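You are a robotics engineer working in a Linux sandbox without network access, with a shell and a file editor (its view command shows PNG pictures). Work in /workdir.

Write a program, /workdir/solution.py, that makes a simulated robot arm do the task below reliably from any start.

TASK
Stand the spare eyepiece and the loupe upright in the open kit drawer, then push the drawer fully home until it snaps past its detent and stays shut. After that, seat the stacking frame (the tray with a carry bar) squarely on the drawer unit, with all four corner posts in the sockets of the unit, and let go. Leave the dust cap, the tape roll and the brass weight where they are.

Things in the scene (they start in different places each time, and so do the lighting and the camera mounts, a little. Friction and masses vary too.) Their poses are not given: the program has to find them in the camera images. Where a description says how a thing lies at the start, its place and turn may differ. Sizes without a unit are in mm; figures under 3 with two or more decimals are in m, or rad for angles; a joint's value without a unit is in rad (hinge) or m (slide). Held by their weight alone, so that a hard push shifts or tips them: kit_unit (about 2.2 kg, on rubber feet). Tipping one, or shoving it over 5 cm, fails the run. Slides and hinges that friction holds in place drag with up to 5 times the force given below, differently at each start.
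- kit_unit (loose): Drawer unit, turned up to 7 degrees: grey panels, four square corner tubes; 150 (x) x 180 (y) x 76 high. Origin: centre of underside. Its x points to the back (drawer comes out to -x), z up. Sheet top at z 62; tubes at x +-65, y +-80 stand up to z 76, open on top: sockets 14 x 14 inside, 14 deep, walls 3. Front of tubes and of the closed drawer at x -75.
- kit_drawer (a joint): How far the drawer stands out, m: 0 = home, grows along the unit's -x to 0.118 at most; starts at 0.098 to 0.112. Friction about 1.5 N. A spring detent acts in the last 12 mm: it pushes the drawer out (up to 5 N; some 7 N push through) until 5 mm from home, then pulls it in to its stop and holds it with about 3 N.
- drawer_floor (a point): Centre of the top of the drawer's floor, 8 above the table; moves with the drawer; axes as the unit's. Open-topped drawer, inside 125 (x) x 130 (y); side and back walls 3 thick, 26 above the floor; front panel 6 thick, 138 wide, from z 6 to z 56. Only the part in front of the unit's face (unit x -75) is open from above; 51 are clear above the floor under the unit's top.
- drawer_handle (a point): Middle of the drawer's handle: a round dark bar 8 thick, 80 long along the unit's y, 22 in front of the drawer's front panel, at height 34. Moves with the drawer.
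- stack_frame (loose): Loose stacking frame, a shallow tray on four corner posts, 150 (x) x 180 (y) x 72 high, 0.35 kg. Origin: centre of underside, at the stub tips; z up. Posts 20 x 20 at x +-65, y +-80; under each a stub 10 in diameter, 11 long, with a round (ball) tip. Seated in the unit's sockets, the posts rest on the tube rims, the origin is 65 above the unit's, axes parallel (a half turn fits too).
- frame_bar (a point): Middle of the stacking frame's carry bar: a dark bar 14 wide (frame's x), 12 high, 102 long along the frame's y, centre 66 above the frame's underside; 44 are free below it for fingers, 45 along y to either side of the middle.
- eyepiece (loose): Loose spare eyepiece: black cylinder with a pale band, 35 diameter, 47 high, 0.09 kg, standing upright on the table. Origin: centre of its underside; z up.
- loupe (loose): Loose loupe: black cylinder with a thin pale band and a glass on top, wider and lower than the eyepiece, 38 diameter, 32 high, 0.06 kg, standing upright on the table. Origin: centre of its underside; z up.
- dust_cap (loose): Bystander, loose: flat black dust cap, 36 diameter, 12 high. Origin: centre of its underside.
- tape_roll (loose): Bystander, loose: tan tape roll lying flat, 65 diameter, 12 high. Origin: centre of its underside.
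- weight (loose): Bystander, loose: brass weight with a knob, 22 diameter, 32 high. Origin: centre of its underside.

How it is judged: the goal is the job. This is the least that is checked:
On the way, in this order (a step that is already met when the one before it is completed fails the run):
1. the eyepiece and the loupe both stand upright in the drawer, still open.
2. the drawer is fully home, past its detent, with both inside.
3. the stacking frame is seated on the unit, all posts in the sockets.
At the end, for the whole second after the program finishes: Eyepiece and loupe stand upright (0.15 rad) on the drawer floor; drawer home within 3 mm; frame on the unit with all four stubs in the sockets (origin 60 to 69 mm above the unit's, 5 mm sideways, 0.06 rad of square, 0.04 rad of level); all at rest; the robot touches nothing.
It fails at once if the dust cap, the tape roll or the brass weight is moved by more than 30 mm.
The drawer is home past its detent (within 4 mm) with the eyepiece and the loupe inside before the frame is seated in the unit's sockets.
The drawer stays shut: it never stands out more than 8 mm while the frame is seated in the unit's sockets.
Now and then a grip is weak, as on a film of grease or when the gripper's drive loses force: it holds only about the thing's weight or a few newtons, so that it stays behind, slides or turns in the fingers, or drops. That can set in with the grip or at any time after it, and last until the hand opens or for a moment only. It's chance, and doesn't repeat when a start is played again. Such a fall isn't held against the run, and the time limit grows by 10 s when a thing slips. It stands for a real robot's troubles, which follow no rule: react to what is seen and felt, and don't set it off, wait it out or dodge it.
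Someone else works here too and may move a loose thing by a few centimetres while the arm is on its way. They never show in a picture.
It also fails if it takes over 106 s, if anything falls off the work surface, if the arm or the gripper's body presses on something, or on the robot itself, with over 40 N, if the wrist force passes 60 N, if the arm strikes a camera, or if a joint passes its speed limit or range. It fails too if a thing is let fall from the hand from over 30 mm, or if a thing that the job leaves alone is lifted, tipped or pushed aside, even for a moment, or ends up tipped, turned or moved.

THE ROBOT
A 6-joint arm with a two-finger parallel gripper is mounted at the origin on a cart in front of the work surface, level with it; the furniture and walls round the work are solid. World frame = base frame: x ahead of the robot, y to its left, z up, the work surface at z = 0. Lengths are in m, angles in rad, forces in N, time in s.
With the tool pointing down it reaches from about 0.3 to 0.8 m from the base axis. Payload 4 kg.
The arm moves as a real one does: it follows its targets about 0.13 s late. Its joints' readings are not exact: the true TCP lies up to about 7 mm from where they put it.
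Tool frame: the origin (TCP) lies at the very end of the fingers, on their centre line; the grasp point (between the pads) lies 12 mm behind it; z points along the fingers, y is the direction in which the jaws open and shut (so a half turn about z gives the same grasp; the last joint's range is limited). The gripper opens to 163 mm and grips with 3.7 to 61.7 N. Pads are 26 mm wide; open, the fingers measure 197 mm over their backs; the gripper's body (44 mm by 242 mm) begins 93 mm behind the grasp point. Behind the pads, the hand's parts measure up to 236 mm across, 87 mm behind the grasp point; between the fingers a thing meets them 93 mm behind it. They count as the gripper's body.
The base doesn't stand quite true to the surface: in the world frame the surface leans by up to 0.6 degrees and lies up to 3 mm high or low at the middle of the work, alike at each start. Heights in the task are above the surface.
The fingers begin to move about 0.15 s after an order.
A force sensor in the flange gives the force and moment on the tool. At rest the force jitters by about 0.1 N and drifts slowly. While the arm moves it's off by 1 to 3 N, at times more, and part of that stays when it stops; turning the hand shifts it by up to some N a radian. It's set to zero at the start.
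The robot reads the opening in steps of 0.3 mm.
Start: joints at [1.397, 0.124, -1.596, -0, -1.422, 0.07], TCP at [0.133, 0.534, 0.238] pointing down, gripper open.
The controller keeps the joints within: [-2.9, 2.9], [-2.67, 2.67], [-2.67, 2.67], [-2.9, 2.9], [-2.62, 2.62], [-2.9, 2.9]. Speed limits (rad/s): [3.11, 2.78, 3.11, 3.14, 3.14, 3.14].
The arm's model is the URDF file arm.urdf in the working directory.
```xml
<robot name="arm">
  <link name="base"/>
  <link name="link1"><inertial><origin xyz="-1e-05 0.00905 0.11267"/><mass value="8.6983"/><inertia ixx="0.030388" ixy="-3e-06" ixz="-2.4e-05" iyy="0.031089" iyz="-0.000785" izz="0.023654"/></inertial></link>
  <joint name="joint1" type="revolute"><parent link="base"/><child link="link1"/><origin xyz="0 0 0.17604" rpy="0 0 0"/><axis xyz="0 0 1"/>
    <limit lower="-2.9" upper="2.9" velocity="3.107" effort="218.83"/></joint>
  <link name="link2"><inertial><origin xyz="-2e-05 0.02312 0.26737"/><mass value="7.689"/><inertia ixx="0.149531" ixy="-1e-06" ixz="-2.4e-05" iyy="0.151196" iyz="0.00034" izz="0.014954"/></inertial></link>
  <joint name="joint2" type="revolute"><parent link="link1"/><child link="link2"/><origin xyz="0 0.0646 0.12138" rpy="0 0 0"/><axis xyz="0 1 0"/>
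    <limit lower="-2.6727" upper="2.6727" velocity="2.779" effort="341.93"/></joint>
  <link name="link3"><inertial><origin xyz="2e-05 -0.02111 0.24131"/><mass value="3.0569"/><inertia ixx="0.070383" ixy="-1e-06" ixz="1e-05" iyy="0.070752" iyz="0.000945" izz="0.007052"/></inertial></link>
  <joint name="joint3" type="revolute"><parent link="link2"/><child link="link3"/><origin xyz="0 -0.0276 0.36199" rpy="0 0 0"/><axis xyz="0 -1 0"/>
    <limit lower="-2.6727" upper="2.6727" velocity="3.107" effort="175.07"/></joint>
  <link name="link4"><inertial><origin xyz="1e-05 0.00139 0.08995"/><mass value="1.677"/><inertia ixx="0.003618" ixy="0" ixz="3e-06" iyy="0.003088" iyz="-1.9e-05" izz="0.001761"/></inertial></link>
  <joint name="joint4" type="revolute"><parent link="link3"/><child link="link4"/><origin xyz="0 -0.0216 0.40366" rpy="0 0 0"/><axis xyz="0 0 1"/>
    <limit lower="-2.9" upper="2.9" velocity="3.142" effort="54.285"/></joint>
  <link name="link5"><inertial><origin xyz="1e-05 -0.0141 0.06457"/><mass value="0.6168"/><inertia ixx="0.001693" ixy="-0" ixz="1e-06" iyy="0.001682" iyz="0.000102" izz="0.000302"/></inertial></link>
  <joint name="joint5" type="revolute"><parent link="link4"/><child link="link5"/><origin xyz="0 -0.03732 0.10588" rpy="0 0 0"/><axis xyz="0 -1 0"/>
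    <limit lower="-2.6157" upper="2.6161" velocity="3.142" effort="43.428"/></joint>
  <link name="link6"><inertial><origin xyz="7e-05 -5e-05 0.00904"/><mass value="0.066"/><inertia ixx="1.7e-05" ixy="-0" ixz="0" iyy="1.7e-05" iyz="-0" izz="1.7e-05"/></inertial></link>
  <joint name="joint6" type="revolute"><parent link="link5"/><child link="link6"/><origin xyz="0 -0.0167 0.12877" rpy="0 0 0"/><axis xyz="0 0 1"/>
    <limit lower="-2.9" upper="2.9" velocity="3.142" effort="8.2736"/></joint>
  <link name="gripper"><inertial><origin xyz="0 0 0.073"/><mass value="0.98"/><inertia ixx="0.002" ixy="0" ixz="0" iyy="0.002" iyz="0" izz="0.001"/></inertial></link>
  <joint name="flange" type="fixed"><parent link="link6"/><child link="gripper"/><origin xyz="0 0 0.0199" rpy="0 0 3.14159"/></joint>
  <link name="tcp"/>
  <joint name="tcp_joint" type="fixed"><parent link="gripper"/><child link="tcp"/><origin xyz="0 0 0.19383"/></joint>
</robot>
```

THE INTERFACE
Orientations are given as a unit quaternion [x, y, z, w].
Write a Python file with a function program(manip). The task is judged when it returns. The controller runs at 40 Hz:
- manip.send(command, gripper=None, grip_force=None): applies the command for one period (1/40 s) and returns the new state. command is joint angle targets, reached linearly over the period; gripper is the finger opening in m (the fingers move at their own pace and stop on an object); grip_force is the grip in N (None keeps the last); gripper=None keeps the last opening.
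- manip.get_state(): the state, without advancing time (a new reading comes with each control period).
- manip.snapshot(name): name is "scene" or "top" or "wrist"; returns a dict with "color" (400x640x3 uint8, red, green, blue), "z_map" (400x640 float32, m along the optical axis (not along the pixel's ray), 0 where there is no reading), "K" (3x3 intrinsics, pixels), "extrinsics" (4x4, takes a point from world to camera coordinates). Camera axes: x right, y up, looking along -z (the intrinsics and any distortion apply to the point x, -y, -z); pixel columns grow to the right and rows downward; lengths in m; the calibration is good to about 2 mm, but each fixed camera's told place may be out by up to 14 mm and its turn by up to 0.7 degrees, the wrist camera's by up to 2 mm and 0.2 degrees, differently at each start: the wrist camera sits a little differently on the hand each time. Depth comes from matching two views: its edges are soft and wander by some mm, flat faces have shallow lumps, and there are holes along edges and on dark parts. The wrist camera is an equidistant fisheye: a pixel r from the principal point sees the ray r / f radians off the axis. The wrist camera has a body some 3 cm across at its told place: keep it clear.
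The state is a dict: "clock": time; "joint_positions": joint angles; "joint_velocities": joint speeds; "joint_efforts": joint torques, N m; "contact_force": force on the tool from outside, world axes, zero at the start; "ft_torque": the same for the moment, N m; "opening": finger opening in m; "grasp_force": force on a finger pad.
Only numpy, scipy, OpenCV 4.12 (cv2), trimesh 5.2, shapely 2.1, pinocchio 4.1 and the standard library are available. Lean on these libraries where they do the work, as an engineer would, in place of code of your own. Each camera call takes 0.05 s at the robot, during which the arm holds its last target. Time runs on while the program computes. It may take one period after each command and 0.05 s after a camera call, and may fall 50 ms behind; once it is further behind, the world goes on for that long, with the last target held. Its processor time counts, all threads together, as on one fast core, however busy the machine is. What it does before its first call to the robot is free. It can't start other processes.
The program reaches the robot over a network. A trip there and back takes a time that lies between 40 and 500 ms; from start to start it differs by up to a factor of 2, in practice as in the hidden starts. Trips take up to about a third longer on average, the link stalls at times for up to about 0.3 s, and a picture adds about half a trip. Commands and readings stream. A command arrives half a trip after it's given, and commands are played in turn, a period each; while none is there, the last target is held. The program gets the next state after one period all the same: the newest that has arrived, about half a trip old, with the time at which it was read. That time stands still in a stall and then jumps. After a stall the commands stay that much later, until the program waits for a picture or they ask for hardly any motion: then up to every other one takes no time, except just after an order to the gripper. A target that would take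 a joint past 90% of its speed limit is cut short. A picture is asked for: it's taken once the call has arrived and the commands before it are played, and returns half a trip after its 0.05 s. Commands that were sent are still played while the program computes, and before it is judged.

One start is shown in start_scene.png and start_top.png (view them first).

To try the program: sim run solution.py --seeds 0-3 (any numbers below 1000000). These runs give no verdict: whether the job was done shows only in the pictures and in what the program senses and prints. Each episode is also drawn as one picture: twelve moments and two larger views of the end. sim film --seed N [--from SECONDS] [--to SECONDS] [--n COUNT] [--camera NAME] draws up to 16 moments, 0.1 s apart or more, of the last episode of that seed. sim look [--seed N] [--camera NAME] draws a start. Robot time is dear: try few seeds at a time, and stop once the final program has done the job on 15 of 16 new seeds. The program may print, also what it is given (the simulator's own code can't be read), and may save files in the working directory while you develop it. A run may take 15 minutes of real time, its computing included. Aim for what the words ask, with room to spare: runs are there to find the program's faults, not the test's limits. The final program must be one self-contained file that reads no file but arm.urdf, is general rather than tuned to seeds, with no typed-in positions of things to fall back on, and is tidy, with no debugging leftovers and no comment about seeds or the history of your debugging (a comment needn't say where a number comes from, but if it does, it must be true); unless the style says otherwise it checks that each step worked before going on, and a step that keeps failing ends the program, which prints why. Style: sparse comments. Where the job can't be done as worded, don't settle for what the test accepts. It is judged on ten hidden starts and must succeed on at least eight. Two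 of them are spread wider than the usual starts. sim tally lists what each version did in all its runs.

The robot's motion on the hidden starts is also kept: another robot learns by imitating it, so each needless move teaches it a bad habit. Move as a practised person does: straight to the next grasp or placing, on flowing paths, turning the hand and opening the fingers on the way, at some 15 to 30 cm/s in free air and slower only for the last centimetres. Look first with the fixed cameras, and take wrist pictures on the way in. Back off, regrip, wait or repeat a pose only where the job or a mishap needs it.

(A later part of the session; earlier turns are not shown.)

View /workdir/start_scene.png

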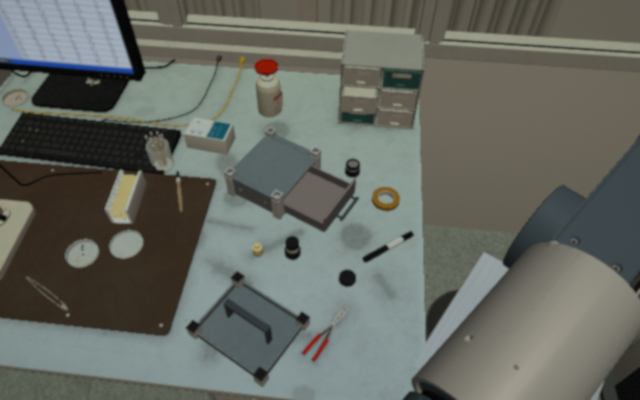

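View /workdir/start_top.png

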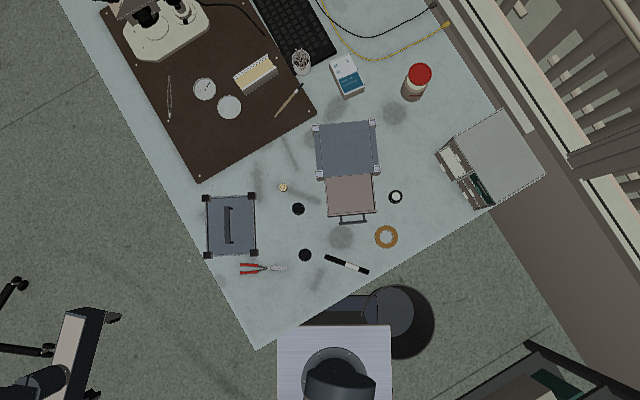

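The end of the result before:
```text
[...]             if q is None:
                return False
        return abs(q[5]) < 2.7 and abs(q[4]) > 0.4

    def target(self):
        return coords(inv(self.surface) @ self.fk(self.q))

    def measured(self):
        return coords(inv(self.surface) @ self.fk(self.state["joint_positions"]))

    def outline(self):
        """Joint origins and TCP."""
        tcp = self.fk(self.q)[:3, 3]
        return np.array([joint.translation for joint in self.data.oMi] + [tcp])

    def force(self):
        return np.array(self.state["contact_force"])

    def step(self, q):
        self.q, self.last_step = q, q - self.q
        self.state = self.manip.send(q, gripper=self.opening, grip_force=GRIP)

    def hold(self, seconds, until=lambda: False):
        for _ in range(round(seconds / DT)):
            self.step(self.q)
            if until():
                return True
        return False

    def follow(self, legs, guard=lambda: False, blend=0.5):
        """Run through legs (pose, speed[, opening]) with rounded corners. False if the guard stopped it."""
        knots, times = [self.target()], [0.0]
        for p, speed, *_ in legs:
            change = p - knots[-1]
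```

```bash
cd /workdir && python3 -c "import ast;ast.parse(open('solution.py').read())" && wc -l solution.py && time sim run solution.py --seeds 100-103
```

```bash
cd /workdir && cat solution.py | sed -n 1,620p
```

```text
1253 solution.py
seed 100: ran (32.02 s, 0.47 s of it while the program computed)
  peaks (forces smoothed over 0.04 s; joint_speed as a share of its limit): {'wrist_N': 9.73, 'joint_speed': 0.35}
  printed:
    Done: eyepiece and loupe stowed, drawer 0.0 mm from home, frame seated 65.3 mm up and 0.2 mm off centre.
seed 101: ran (33.51 s, 0.57 s of it while the program computed)
  peaks (forces smoothed over 0.04 s; joint_speed as a share of its limit): {'wrist_N': 14.1, 'joint_speed': 0.26}
  printed:
    5.8 s: the grip is weak, gripping again
    Done: eyepiece and loupe stowed, drawer 0.7 mm from home, frame seated 65.8 mm up and 0.1 mm off centre.
seed 102: ran (34.83 s, 0.62 s of it while the program computed)
  peaks (forces smoothed over 0.04 s; joint_speed as a share of its limit): {'wrist_N': 13.37, 'joint_speed': 0.57}; upsets: ['eyepiece was moved 26 mm at 7.4 s']
  printed:
    14.1 s: the grip is weak, gripping again
    Done: eyepiece and loupe stowed, drawer 0.8 mm from home, frame seated 65.8 mm up and 0.1 mm off centre.
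seed 103: ran (35.68 s, 0.47 s of it while the program computed)
  peaks (forces smoothed over 0.04 s; joint_speed as a share of its limit): {'wrist_N': 17.39, 'joint_speed': 0.48}; upsets: ['eyepiece was moved 18 mm at 2.6 s']
  printed:
    5.8 s: the grip is weak, gripping again
    Done: eyepiece and loupe stowed, drawer 0.1 mm from home, frame seated 65.6 mm up and 0.0 mm off centre.
seed 100 drawn, picture: /workdir/pics/film_49_100.png
seed 101 drawn, picture: /workdir/pics/film_49_101.png
seed 102 drawn, picture: /workdir/pics/film_49_102.png
seed 103 drawn, picture: /workdir/pics/film_49_103.png
4 run

real	0m50.982s
user	0m0.025s
sys	0m0.007s
```

```text
"""Stow the eyepiece and the loupe in the kit drawer, shut it, and seat the stacking frame on the unit.

Poses are in a frame levelled on the work surface. The hand frame has its origin at the TCP,
z up the fingers, y along the jaws and x towards the wrist camera.
"""
from dataclasses import dataclass
from functools import cache
from itertools import product

import cv2
import numpy as np
import pinocchio as pin
from scipy import ndimage
from scipy.optimize import least_squares
from scipy.spatial import ConvexHull, KDTree

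cv2.setNumThreads(1)

DT = 1 / 40
TCP_TO_HAND = np.diag([1.0, -1.0, -1.0, 1.0])
FINGER, FINGERTIP = 0.017, 0.016  # thickness over the pad, and near the tip
FAST, SLOW, TURN_RATE = 0.28, 0.1, 1.5
GRIP = 16.0
VIEWING_OPENING = 0.1
UPRIGHT, MAX_LEAN = 0.15, 0.87
ATTEMPTS = 8

# The arm works in a ring round its base; searches and the height map cover that ring's front.
MID_REACH = 0.55
CELL, MAP_MIN, MAP_SHAPE = 0.003, np.array([0.15, -0.6]), (284, 400)

CORNERS = np.array([[0.065, 0.08], [0.065, -0.08], [-0.065, -0.08], [-0.065, 0.08]])
UNIT_FACE, SHEET_Z, TUBE_Z = -0.075, 0.062, 0.076
DRAWER_FLOOR_Z, WALL_Z, PANEL, PANEL_Z = 0.008, 0.034, 0.006, 0.056
OPEN, SLOT_Y, PRESS = 0.085, 0.029, 0.0015
HANDLE_X, HANDLE_Z, HANDLE_R = UNIT_FACE - 0.022, 0.034, 0.004
TRAY_Z, POST_Z, SEATED_Z = 0.016, 0.042, 0.065
BAR_Z, BAR_WIDTH, BAR_DEPTH = 0.072, 0.014, 0.024
WEIGHT_Z = 0.032

# Flat tops of a thing: (height, weight, rectangles as centre x, y and half sizes).
SQUARES = [(x, y, 0.01, 0.01) for x, y in CORNERS]
RIMS = [rim for x, y in CORNERS for d in (-0.008, 0.008) for rim in ((x + d, y, 0.002, 0.01), (x, y + d, 0.01, 0.002))]
UNIT_TOPS = [(SHEET_Z, 1, [(0, 0, 0.075, 0.085)]), (TUBE_Z, 1, RIMS)]
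FRAME_TOPS = [(TRAY_Z, 0.5, [(0, 0, 0.07, 0.085)]), (POST_Z, 1, SQUARES), (BAR_Z, 2, [(0, 0, 0.007, 0.051)])]


@dataclass(frozen=True)
class Cylinder:
    name: str
    radius: float
    shoulder: float
    top_radius: float
    height: float
    band: float
    glass: bool

    def rims(self, margin=0.0):
        """Points round both ends."""
        angle = np.arange(16) * np.pi / 8
        ring = (self.radius + margin) * np.c_[np.cos(angle), np.sin(angle), 0 * angle]
        return np.vstack([ring - [0, 0, margin], ring + [0, 0, self.height + margin]])


EYEPIECE = Cylinder("eyepiece", 0.0175, 0.022, 0.0145, 0.047, 0.028, False)
LOUPE = Cylinder("loupe", 0.019, 0.018, 0.0175, 0.0315, 0.0245, True)


class Failure(Exception):
    """The job cannot go on."""


class Mishap(Exception):
    """One attempt at a step went wrong."""


# ---------------------------------------------------------------- geometry

def pose(x=0.0, y=0.0, z=0.0, yaw=0.0, pitch=0.0, roll=0.0):
    T = np.eye(4)
    T[:3, :3] = pin.rpy.rpyToMatrix(float(roll), float(pitch), float(yaw))
    T[:3, 3] = x, y, z
    return T


def coords(T):
    """Inverse of pose(), with the yaw taken within half a turn of the bearing from the base."""
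    roll, pitch, yaw = pin.rpy.matrixToRpy(T[:3, :3].copy())
    bearing = np.arctan2(T[1, 3], T[0, 3])
    return np.array([*T[:3, 3], bearing + wrap(yaw - bearing), pitch, roll])


def wrap(angle):
    return (angle + np.pi) % (2 * np.pi) - np.pi


def raised(p, dz):
    return p + [0, 0, dz, 0, 0, 0]


def hover(p):
    """Level hand pose from which to look at a grasp."""
    return np.array([*p[:2], p[2] + 0.088, p[3], 0, 0])


def tilt(T):
    return np.arccos(np.clip(T[2, 2], -1, 1))


def distance(A, B):
    return np.linalg.norm(A[:2, 3] - B[:2, 3])


def inv(T):
    return np.linalg.inv(T)


def apply(T, points):
    if points.ndim == 3:
        return cv2.transform(points, T[:3])
    return points @ T[:3, :3].T + T[:3, 3]


def lattice(half_x, half_y, cell):
    nx, ny = round(half_x / cell), round(half_y / cell)
    return np.meshgrid(np.arange(-nx, nx + 1) * cell, np.arange(-ny, ny + 1) * cell, indexing="ij")


def box_points(low, high, counts):
    return np.stack(np.meshgrid(*map(np.linspace, low, high, counts)), -1).reshape(-1, 3)


def disc(radius_cells):
    return cv2.getStructuringElement(cv2.MORPH_ELLIPSE, (2 * radius_cells + 1,) * 2)


# ---------------------------------------------------------------- perception

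def fit_plane(points, tolerances):
    """Pose that takes the plane z = 0 onto the dominant near-level plane among the points."""
    A, z = np.c_[points[:, :2], np.ones(len(points))], points[:, 2]
    counts, edges = np.histogram(z, np.arange(z.min(), z.max() + 2 * tolerances[0], tolerances[0]))
    c = np.array([0, 0, edges[counts.argmax()] + tolerances[0] / 2])
    for tolerance in tolerances:
        near = np.abs(A @ c - z) < tolerance
        c = np.linalg.lstsq(A[near], z[near], rcond=None)[0]
    return pose(z=c[2], pitch=-np.arctan(c[0]), roll=np.arctan(c[1]))


def correlate(image, template):
    return cv2.matchTemplate(image.astype(np.float32), template.astype(np.float32), cv2.TM_CCORR)


def peak(score):
    """Offset of a score map's maximum from the map's centre, in cells, and its value."""
    i, j = np.unravel_index(score.argmax(), score.shape)
    offset = np.array([i, j]) - (np.array(score.shape) - 1) / 2
    for axis, (line, k) in enumerate(((score[:, j], i), (score[i], j))):
        if 0 < k < len(line) - 1:
            offset[axis] += 0.5 * (line[k + 1] - line[k - 1]) / max(2 * line[k] - line[k - 1] - line[k + 1], 1e-9)
    return offset, float(score[i, j])


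def ring_mean(image, inner, outer, cell):
    r = np.hypot(*lattice(outer, outer, cell))
    ring = ((r >= inner) & (r <= outer)).astype(np.float32)
    return cv2.filter2D(image.astype(np.float32), -1, ring / ring.sum())


def pixel_rays(K, shape, fisheye):
    v, u = np.indices(shape, np.float32)
    x, y = (u - float(K[0, 2])) / float(K[0, 0]), (v - float(K[1, 2])) / float(K[1, 1])
    if fisheye:
        r = cv2.magnitude(x, y) + 1e-9
        stretch = np.tan(np.minimum(r, 1.5)) / r
        x, y = x * stretch, y * stretch
    return cv2.merge([x, -y, np.full(shape, -1, np.float32)])


class View:
    """One picture, levelled on the work surface that it shows. A wrist picture comes with its mount."""

    def __init__(self, shot, surface=np.eye(4), mount=None, opening=0.0):
        self.wrist = mount is not None
        self.K = np.asarray(shot["K"], float)
        self.color = shot["color"]
        self.gray = cv2.cvtColor(self.color, cv2.COLOR_RGB2GRAY).astype(np.float32)
        depth = np.asarray(shot["z_map"], np.float32)
        local = pixel_rays(self.K, depth.shape, self.wrist) * depth[..., None]
        self.bright = np.percentile(self.gray[::4, ::4], 80)
        self.valid = depth > 0
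        self.hidden = np.zeros(depth.shape, bool)
        if self.wrist:
            x, y, z = cv2.split(apply(mount, local))
            x, y = np.abs(x), np.abs(y)
            fingers = (x < 0.018) & (np.abs(y - (opening + FINGER) / 2) < 0.012) & (z > -0.004)
            body = (x < 0.06) & (y < 0.14) & (z > 0.075)
            hand = self.valid & (fingers | body)
            solid = cv2.morphologyEx(hand.view(np.uint8), cv2.MORPH_OPEN, np.ones((3, 3)))
            self.hidden = hand | (cv2.dilate(solid, np.ones((13, 13))) > 0)
            self.by_hand = (x < 0.03) & (y < 0.1) & (z > -0.015)
        self.seen = self.valid & ~self.hidden

        camera = inv(np.asarray(shot["extrinsics"], float))
        band, tolerances = 0.05, (0.012, 0.01, 0.008, 0.006, 0.005)
        if self.wrist:
            band, tolerances = 0.015, (0.003, 0.002, 0.002, 0.0015, 0.0015)
        sample = apply(inv(surface) @ camera, local[::4, ::4][self.seen[::4, ::4]])
        reach = np.hypot(sample[:, 0], sample[:, 1])
        sample = sample[(np.abs(sample[:, 2]) < band) & (reach > 0.3) & (reach < 0.9)]
        self.surface = surface @ fit_plane(sample, tolerances) if len(sample) > 500 else surface
        self.camera = inv(self.surface) @ camera
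        self.points = apply(self.camera, local)
        self.hand = self.camera @ inv(mount) if self.wrist else None

    def sample(self, points):
        """What is seen in the direction of each point of a grid: its brightness, the surface point,
        and masks of where there is no depth and where the hand or the picture's edge is in the way."""
        x, y, z = cv2.split(apply(inv(self.camera), points.astype(np.float32)))
        r = cv2.magnitude(x, y) + 1e-9
        scale = np.arctan2(r, -z) / r if self.wrist else -1 / z
        u = (self.K[0, 2] + self.K[0, 0] * x * scale).astype(np.float32)
        v = (self.K[1, 2] - self.K[1, 1] * y * scale).astype(np.float32)
        return (cv2.remap(self.gray, u, v, cv2.INTER_LINEAR), cv2.remap(self.points, u, v, cv2.INTER_NEAREST),
                cv2.remap(self.valid.view(np.uint8), u, v, cv2.INTER_NEAREST) == 0,
                cv2.remap(self.hidden.view(np.uint8), u, v, cv2.INTER_NEAREST, borderValue=1) > 0)

    def slice(self, T, half_x, half_y, cell):
        """Look through a rectangle in the xy plane of T: brightness, and the height above that plane
        of what is seen there (NaN without a reading, infinite where hidden)."""
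        X, Y = lattice(half_x, half_y, cell)
        gray, points, holes, hidden = self.sample(apply(T, np.dstack([X, Y, 0 * X])))
        height = apply(inv(T), points)[..., 2]
        height[holes], height[hidden] = np.nan, np.inf
        return gray, height

    def cloud(self, T, low, high):
        """The points that lie in a box in the frame T, in that frame."""
        points = apply(inv(T), self.points)
        inside = cv2.inRange(points, np.array(low, float), np.array(high, float)) > 0
        return points[inside & self.seen].astype(float)

    def heights(self):
        """Height map, NaN where nothing was seen."""
        keep = self.seen.copy()
        if self.wrist:
            z = np.ascontiguousarray(self.points[..., 2])
            z = np.where(self.valid, z, cv2.medianBlur(z, 5))
            keep &= (cv2.morphologyEx(z, cv2.MORPH_GRADIENT, np.ones((3, 3))) < 0.015) & (z < 0.22) & ~self.by_hand
            keep[1::2] = False
        points = self.points[keep]
        i, j = np.rint((points[:, :2] - MAP_MIN) / CELL).astype(int).T
        inside = (i >= 0) & (j >= 0) & (i < MAP_SHAPE[0]) & (j < MAP_SHAPE[1])
        grid = np.full(MAP_SHAPE[0] * MAP_SHAPE[1], -9, np.float32)
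        np.maximum.at(grid, i[inside] * MAP_SHAPE[1] + j[inside], points[inside, 2])
        grid = grid.reshape(MAP_SHAPE)
        grid = np.where(grid > -9, grid, cv2.morphologyEx(grid, cv2.MORPH_CLOSE, np.ones((3, 3))))
        return np.where(grid > -9, grid, np.nan)


def evidence(height, tolerance):
    """+1 where a slice lies on a surface, -1 where it is empty, 0 where that is not known."""
    return (np.abs(height) <= tolerance).astype(np.float32) - (height < -tolerance)


def match_tops(view, tops, guess, reach, degrees, cell=0.003):
    """Best fit of a thing's flat tops, shifted and turned from the guess: its pose and the share that agrees."""
    tolerance, rim, size = (0.004 if view.wrist else 0.008), 0.009, 0.129
    X, Y = lattice(size, size, cell)
    layers, templates = [], []
    for z, weight, rects in tops:
        layers.append(evidence(view.slice(guess @ pose(z=z), size + reach, size + reach, cell)[1], tolerance))
        gap = np.min([np.maximum(np.abs(X - x) - a, np.abs(Y - y) - b) for x, y, a, b in rects], axis=0)
        templates.append(weight * np.clip(-2 * gap / cell, -1, 1) * (gap < rim))
    layers, templates = np.dstack(layers), np.dstack(templates)
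    area = np.abs(templates).sum()
    if view.wrist:
        # Much of the thing is hidden: what disagrees counts three times as much as what agrees.
        layers, templates = np.dstack([2 * layers, -np.abs(layers)]), np.dstack([templates, np.abs(templates)])
    middle = ((X.shape[0] - 1) / 2,) * 2
    fits = []
    for angle in degrees:
        turned = cv2.warpAffine(templates, cv2.getRotationMatrix2D(middle, float(angle), 1), X.shape)
        fits.append((*peak(correlate(layers, turned)), angle))
    offset, score, angle = max(fits, key=lambda fit: fit[1])
    return guess @ pose(*offset * cell, yaw=np.radians(angle)), score / area


def match_corners(view, T, z, half, polarity):
    """Refine a pose on the outlines of four bright rims (+1) or dark squares (-1) at height z.
    Returns the pose and the number of squares that it rests on."""
    cell, size, reach = 0.0004, 0.012, 0.008
    X, Y = lattice(size, size, cell)
    gap = (np.maximum(np.abs(X), np.abs(Y)) - half) / 0.0006
    outline = -polarity * gap * np.exp(-gap ** 2 / 2)
    if polarity > 0:
        inner = gap + 0.003 / 0.0006
        outline += 0.7 * inner * np.exp(-inner ** 2 / 2)
    outline /= np.where(outline > 0, outline[outline > 0].sum(), -outline[outline < 0].sum())
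    squares = []
    for corner in CORNERS:
        gray, height = view.slice(T @ pose(*corner, z), size + reach, size + reach, cell)
        offset, contrast = peak(correlate(np.log(gray + 20), outline))
        i, j = np.rint(offset + reach / cell).astype(int)
        covered = height[i:i + X.shape[0], j:j + X.shape[1]] > 0.01
        if contrast > 0.08 and covered.mean() < 0.1 and np.abs(offset).max() * cell < reach - cell:
            squares.append((complex(*corner), complex(*(corner + offset * cell)), contrast))
    while squares:
        model, found, contrasts = map(np.array, zip(*squares))
        yaw = np.angle(np.vdot(model - model.mean(), found - found.mean())) if len(squares) > 1 else 0.0
        shifts = found - model * np.exp(1j * yaw)
        misfit = np.abs(shifts - shifts.mean())
        if misfit.max() < 0.0018:
            return T @ pose(shifts.mean().real, shifts.mean().imag, yaw=yaw), len(squares)
        del squares[misfit.argmax() if len(squares) > 2 else contrasts.argmin()]
    return T, 0


def find_unit(view, guess):
    """The unit's pose, or None. One tube is enough to confirm it where it was; elsewhere it takes more."""
    T, corners = match_corners(view, guess, TUBE_Z, 0.01, +1)
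    if corners >= 2 or (corners == 1 and distance(T, guess) < 0.003):
        if match_tops(view, UNIT_TOPS, T, 0, [0])[1] > 0.05:
            return T
    T, share = match_tops(view, UNIT_TOPS, guess, 0.066, range(-16, 17, 2))
    T, corners = match_corners(view, T, TUBE_Z, 0.01, +1)
    return T if corners >= 1 and share > (0.1 if corners >= 2 else 0.4) else None


def level_on_tray(view, T):
    """Correct a frame pose's height and tilt on the floor of the tray."""
    points = view.cloud(T @ pose(z=TRAY_Z), (-0.055, -0.07, -0.03), (0.055, 0.07, 0.025))[::3]
    if len(points) < 300:
        return T
    return T @ pose(z=TRAY_Z) @ fit_plane(points, (0.01, 0.006, 0.004, 0.003, 0.002, 0.0015)) @ pose(z=-TRAY_Z)


def find_frame(view, guess, reach, degrees):
    """The frame's pose, or None."""
    T, share = match_tops(view, FRAME_TOPS, guess, reach, degrees)
    T, corners = match_corners(view, level_on_tray(view, T), POST_Z, 0.0092, -1)
    return T if share > 0.2 and corners >= 2 else None


def find_fallen_frame(view, near):
    """The frame's pose, at any turn and leaning, or None: each large plane near by is tried as its tray."""
    points = apply(pose(*near), view.cloud(pose(*near), (-0.25, -0.25, 0.011), (0.25, 0.25, 0.14)))[::15]
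    rng = np.random.default_rng(0)
    for _ in range(5):
        if len(points) < 100:
            break
        a, b, c = points[rng.integers(len(points), size=(3, 600))]
        normals = np.cross(b - a, c - a)
        normals /= np.copysign(np.linalg.norm(normals, axis=1) + 1e-12, normals[:, 2])[:, None]
        inliers = (np.abs(points @ normals.T - (a * normals).sum(1)) < 0.002) & (normals[:, 2] > 0.7)
        best = inliers.sum(0).argmax()
        if not inliers[:, best].any():
            break
        nx, ny, nz = normals[best]
        centre = np.median(points[inliers[:, best]], axis=0)
        centre[2] -= (centre - a[best]) @ normals[best] / nz
        tray = pose(*centre, pitch=np.arctan2(nx, nz), roll=-np.arcsin(ny))
        T = find_frame(view, tray @ pose(z=-TRAY_Z), 0.066, range(-90, 90, 4))
        if T is not None:
            return T
        points = points[~inliers[:, best]]
    return None


def find_ridge(view, unit, z, half_y, x_range):
    """Unit x of the crosswise strip whose top is at height z, or None."""
    x = view.cloud(unit, (x_range[0], -half_y, z - 0.004), (x_range[1], half_y, z + 0.004))[:, 0]
    counts, edges = np.histogram(x, np.arange(*x_range, 0.001))
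    middle = edges[ndimage.gaussian_filter1d(counts.astype(float), 2).argmax()]
    x = x[np.abs(x - middle) < 0.006]
    return np.median(x) if len(x) > 80 else None


def find_drawer(view, unit):
    """How far the drawer stands out, or None: from the top of its front panel, or when nearly home from its handle."""
    panel = find_ridge(view, unit, PANEL_Z, 0.069, (UNIT_FACE - 0.125, UNIT_FACE - 0.006))
    if panel is not None and panel < UNIT_FACE - 0.011:
        return UNIT_FACE + PANEL / 2 - panel
    handle = find_ridge(view, unit, HANDLE_Z + HANDLE_R, 0.04, (HANDLE_X - 0.02, HANDLE_X + 0.007))
    if handle is None:
        return None
    cell = 0.0004
    gray, height = view.slice(unit @ pose(handle + HANDLE_R, 0, HANDLE_Z), 0.004, 0.027, cell)
    clear = ~np.isinf(height).any(0)
    if clear.sum() >= 8:
        rear_edge, rise = peak(np.gradient(np.median(gray[:, clear], axis=1))[:, None])
        handle += rear_edge[0] * cell * (rise > 4)
    return HANDLE_X - handle


def spot_from_above(view, item):
    """Places where the top camera may be seeing the cylinder, likeliest first."""
    cell, size, level = 0.002, (0.36, 0.54), 0.028
    centre = pose(MID_REACH, 0, level)
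    gray, height = view.slice(centre, *size, cell)
    known = np.isfinite(height)
    gray = np.minimum(gray / np.percentile(gray[np.abs(height + level) < 0.008], 65), 1)
    height = np.where(known, height, 0)
    top = level + ring_mean(height, 0, 0.01, cell) / (ring_mean(known, 0, 0.01, cell) + 0.05)
    around = level + ring_mean(np.maximum(height, -level), 0.028, 0.034, cell)
    black = ring_mean(gray, 0.013 if item.glass else 0, item.top_radius, cell)
    misfits = [np.maximum(black - 0.2, 0) / 0.12,
               (ring_mean(gray, 0.024, 0.03, cell) - 1) / 0.2,
               (ring_mean(gray, 0, 0.007, cell) - (1.0 if item.glass else 0.2)) / 0.25,
               (top - item.height + 0.005) / 0.008,
               around / 0.012]
    cost = np.square(misfits).sum(0).astype(np.float32)
    i, j = np.nonzero((cost == cv2.erode(cost, np.ones((21, 21)))) & (cost < 25))
    return (centre[:2, 3] + np.c_[i, j] * cell - size)[np.argsort(cost[i, j])]


def fill_holes(height):
    nearest = ndimage.distance_transform_edt(np.isnan(height), return_distances=False, return_indices=True)
    return height[tuple(nearest)]


def top_is_up(view, item, T):
    """Whether the upper end of a cylinder standing at T is its top: the loupe's glass, the eyepiece's narrow end."""
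    cell, size = 0.0005, 0.02
    gray, height = view.slice(T @ pose(z=item.height), size, size, cell)
    r = np.hypot(*lattice(size, size, cell))
    if item.glass:
        return np.median(gray[r < 0.006]) > 0.45 * view.bright
    area = np.sum((np.abs(fill_holes(height)) < 0.004) & (r < size)) * cell ** 2
    return np.sqrt(area / np.pi) < item.top_radius + 0.001


def find_standing(view, item, guess, reach):
    """Pose of the cylinder standing upright in the plane of the guess and near it, or None."""
    cell, size = 0.001, item.top_radius + 0.005
    gray, height = view.slice(guess @ pose(z=item.height), reach + size, reach + size, cell)
    r = np.hypot(*lattice(size, size, cell))
    template = np.clip((item.top_radius - r) / cell, -1, 1) * (r < size)
    score = correlate(evidence(fill_holes(height), 0.004), template) / np.abs(template).sum()
    ring = (np.abs(r - item.top_radius + 0.003) < 0.001).astype(float)
    black = correlate(gray, ring / ring.sum()) < 0.6 * view.bright
    offset, share = peak(score * black)
    T = guess @ pose(*offset * cell)
    return T if share > 0.45 and top_is_up(view, item, T) else None


def fit_cylinder(item, points, start, place):
    """Fit the parameters of the pose place(parameters) to points on the cylinder: the pose and the share that fits."""
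    points = points[::len(points) // 300 + 1]

    def distances(parameters):
        x, y, z = apply(inv(place(parameters)), points).T
        gaps = [np.array([np.hypot(x, y) - radius, np.abs(z - top / 2) - top / 2])
                for radius, top in ((item.radius, item.shoulder), (item.top_radius, item.height))]
        return np.min([np.linalg.norm(np.maximum(g, 0), axis=0) + np.minimum(g.max(0), 0) for g in gaps], axis=0)

    fit = least_squares(distances, start, loss="cauchy", f_scale=0.001, x_scale="jac", max_nfev=20)
    return place(fit.x), np.mean(np.abs(fit.fun) < 0.0015)


def find_in_hand(view, item, expected):
    """Pose of the held cylinder in the hand frame, or None. Between the pads it can only slide and turn."""
    points = view.cloud(view.hand, (-0.04, -0.012, -0.025), (0.04, 0.012, 0.055))
    if len(points) < 60:
        return None
    middle = pose(z=item.height / 2)
    x, _, z = (expected @ middle)[:3, 3]
    lean = np.arctan2(expected[0, 2], expected[2, 2])
    for slide, turn in ((0, 0), (0.01, 0), (0.005, 0.6), (0.005, -0.6), (0.005, 1.4), (0.005, -1.4)):
        T, share = fit_cylinder(item, points, (x, z - slide, lean + turn),
                                lambda p: pose(p[0], 0, p[1], pitch=p[2]) @ inv(middle))
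        if share > 0.65:
            return T
    return None


def agreement(view, item, T):
    """How well the picture bears out the cylinder's near side: in depth, in blackness and in its pale band."""
    levels = [item.band, item.height - item.band, *np.linspace(0.003, item.height - 0.003, 7)]
    z, angle = np.meshgrid(levels, np.linspace(0, 2 * np.pi, 24, endpoint=False))
    outward, up = np.dstack([np.cos(angle), np.sin(angle), 0 * z]), np.array([0, 0, 1.0])
    radius = np.where(z < item.shoulder, item.radius, item.top_radius)[..., None]
    rims = np.hstack([outward[:, :2] * (item.radius - 0.002), outward[:, :2] * (item.top_radius - 0.002) + item.height * up])
    model = np.hstack([outward * radius + z[..., None] * up, rims])
    normals = np.hstack([outward, np.tile([-up, -up, up, up], (len(z), 1, 1))])
    sight = inv(T)[:3] @ view.camera[:, 3] - model
    facing = (sight * normals).sum(-1) > 0.3 * np.linalg.norm(sight, axis=-1)
    model = apply(T, model)
    gray, points, holes, hidden = view.sample(model)
    right = (holes | (np.linalg.norm(points - model, axis=-1) < 0.004)) & ~hidden
    right[:, 1:] &= gray[:, 1:] < 0.5 * view.bright
    side = facing[:, 0] & ~hidden[:, :2].any(1)
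    band = np.median(gray[side, 0] - gray[side, 1]) / view.bright if side.any() else 0
    return right[facing].mean() + np.clip(band, -0.1, 0.1)


def find_fallen(view, item, near, reach, others):
    """The cylinder's pose, however it lies, or None. Dark lumps near by are fitted in turn."""
    x, y, z = cv2.split(view.points)
    around = view.seen & (np.hypot(x - near[0], y - near[1]) < reach) & (z > 0.005) & (z < 0.115)
    for other in others:
        around &= np.hypot(x - other[0], y - other[1]) > 0.021
    middle = pose(z=-item.height / 2)
    turns = [pose(), pose(pitch=np.pi)] + [pose(yaw=yaw, pitch=np.pi / 2) for yaw in np.arange(8) * np.pi / 4]
    fits = []
    for darkness in (0.25, 0.45):
        dark = view.points[around & (view.gray < darkness * view.bright)].astype(float)
        for _ in range(5):
            high = dark[dark[:, 2] > 0.018][::5]
            if len(high) < 20 or any(score > 1.2 for score, _ in fits):
                break
            densest = high[KDTree(high).query_ball_point(high, 0.018, return_length=True).argmax()]
            lump = np.linalg.norm(dark - densest, axis=1) < 0.034
            centre = dark[lump].mean(0) - [0, 0, 0.012]
            for turn in turns:
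                T, share = fit_cylinder(item, dark[lump], (*centre, 0, 0),
                                        lambda p: pose(*p[:3]) @ turn @ pose(pitch=p[3], roll=p[4]) @ middle)
                lowest = T[2, 3] + min(T[2, 2], 0) * item.height - item.radius * np.sin(tilt(T))
                if lowest > -0.006:
                    fits.append((agreement(view, item, T) + 0.5 * share, T))
            dark = dark[~lump]
    score, T = max(fits, key=lambda fit: fit[0], default=(0, None))
    return T if score > 0.9 else None


class Obstacles:
    """Height map of the bench: begun from the top camera, corrected with wrist pictures."""

    def __init__(self, top_view, arm_points):
        grid = cv2.medianBlur(np.nan_to_num(top_view.heights()), 3)
        self.bench = grid > -0.02
        arm = np.zeros(MAP_SHAPE, np.uint8)
        cv2.polylines(arm, [self.cells(arm_points)[:, ::-1].astype(np.int32)], False, 1, round(0.3 / CELL))
        grid[(grid < 0.01) | ((arm > 0) & (grid > 0.09))] = 0
        # The top camera's depth all but misses the brass weight; its colour shows it.
        red, _, blue = cv2.split(cv2.blur(top_view.color, (2, 2)).astype(np.float32))
        points = top_view.points[top_view.valid & (red > 1.3 * blue) & (red > 0.8 * np.median(red))]
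        i, j = np.clip(self.cells(points), 0, np.array(MAP_SHAPE) - 1).T
        grid[i, j] = np.maximum(grid[i, j], WEIGHT_Z)
        self.tall = np.where(grid > 0.095, grid, 0)
        self.grid = cv2.dilate(grid, disc(1))
        self.grown = {}

    @staticmethod
    def cells(points):
        return np.rint((points[:, :2] - MAP_MIN) / CELL).astype(int)

    def register(self, heights):
        """Shift the map onto a wrist picture's; returns the shift."""
        n, known = 12, np.isfinite(heights)
        cost = cv2.matchTemplate(np.pad(np.minimum(self.grid, 0.07), n), np.clip(np.nan_to_num(heights), 0, 0.07),
                                 cv2.TM_SQDIFF, mask=known.astype(np.uint8))
        shift = -peak(-cost)[0]
        self.grid, self.tall = (ndimage.shift(g, np.rint(shift), order=0) for g in (self.grid, self.tall))
        return shift * CELL

    def update(self, heights):
        heights = np.where(heights < 0.003, 0, heights)
        self.grid = np.maximum(np.where(np.isnan(heights), self.grid, heights), self.tall)
        self.grown = {}

    def stamp(self, points, height):
        """Set the height of the ground that the points cover."""
        cv2.fillConvexPoly(self.grid, cv2.convexHull(self.cells(points)[:, ::-1].astype(np.int32)), float(height))
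        self.grid = np.maximum(self.grid, self.tall)
        self.grown = {}

    def draw(self, T, tops):
        layer = np.zeros_like(self.grid)
        for z, (x, y, a, b) in sorted(tops):
            outline = apply(T, np.array([x, y, 0]) + np.array([[a, b, 0], [a, -b, 0], [-a, -b, 0], [-a, b, 0]]))
            cv2.fillConvexPoly(layer, self.cells(outline)[:, ::-1].astype(np.int32), T[2, 3] + z)
        self.grid = np.maximum(self.grid, layer)
        self.grown = {}

    def free_places(self, near):
        """Clear places on the bench, nearest first."""
        clear = ndimage.distance_transform_edt(self.bench & (self.grid < 0.003)) * CELL
        places = MAP_MIN + np.argwhere(clear[::6, ::6] > 0.05) * 6 * CELL
        places = places[np.abs(np.linalg.norm(places, axis=1) - MID_REACH) < 0.15]
        return places[np.argsort(np.linalg.norm(places - near, axis=1))]

    def gap(self, points, margin, ceiling=np.inf):
        """Least height of the points over the map, cut off at a ceiling and widened by a margin in cells."""
        if margin not in self.grown:
            self.grown[margin] = cv2.dilate(self.grid, disc(margin))
        i, j = np.clip(self.cells(points), 0, np.array(MAP_SHAPE) - 1).T
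        return (points[:, 2] - np.minimum(self.grown[margin][i, j], ceiling)).min()

    def room(self, points):
        """Sideways room round the points, up to 15 mm; negative if they collide."""
        return next((m * CELL for m in range(5, -1, -1) if self.gap(points, m) > 0.003), -CELL)


# ---------------------------------------------------------------- motion

class Arm:
    def __init__(self, manip, model):
        self.manip, self.model, self.data = manip, model, model.createData()
        self.tcp = model.getFrameId("tcp")
        self.state = manip.get_state()
        self.q = np.array(self.state["joint_positions"], float)
        self.last_step = np.zeros(6)
        self.opening = self.state["opening"]
        self.surface = np.eye(4)

    def fk(self, q):
        pin.framesForwardKinematics(self.model, self.data, np.asarray(q, float))
        return self.data.oMf[self.tcp].homogeneous @ TCP_TO_HAND

    def ik(self, p, q):
        goal = pin.SE3(self.surface @ pose(*p) @ TCP_TO_HAND)
        for _ in range(30):
            error = pin.log6(pin.SE3(self.fk(q) @ TCP_TO_HAND).actInv(goal)).vector
            if np.abs(error).max() < 1e-5:
                return q if np.all(np.abs(q) < self.model.upperPositionLimit - 0.05) else None
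            J = pin.computeFrameJacobian(self.model, self.data, q, self.tcp)
            step = np.linalg.solve(J.T @ J + 1e-6 * np.eye(6), J.T @ error)
            q = q + step * min(1, 0.4 / np.abs(step).max())
        return None
```

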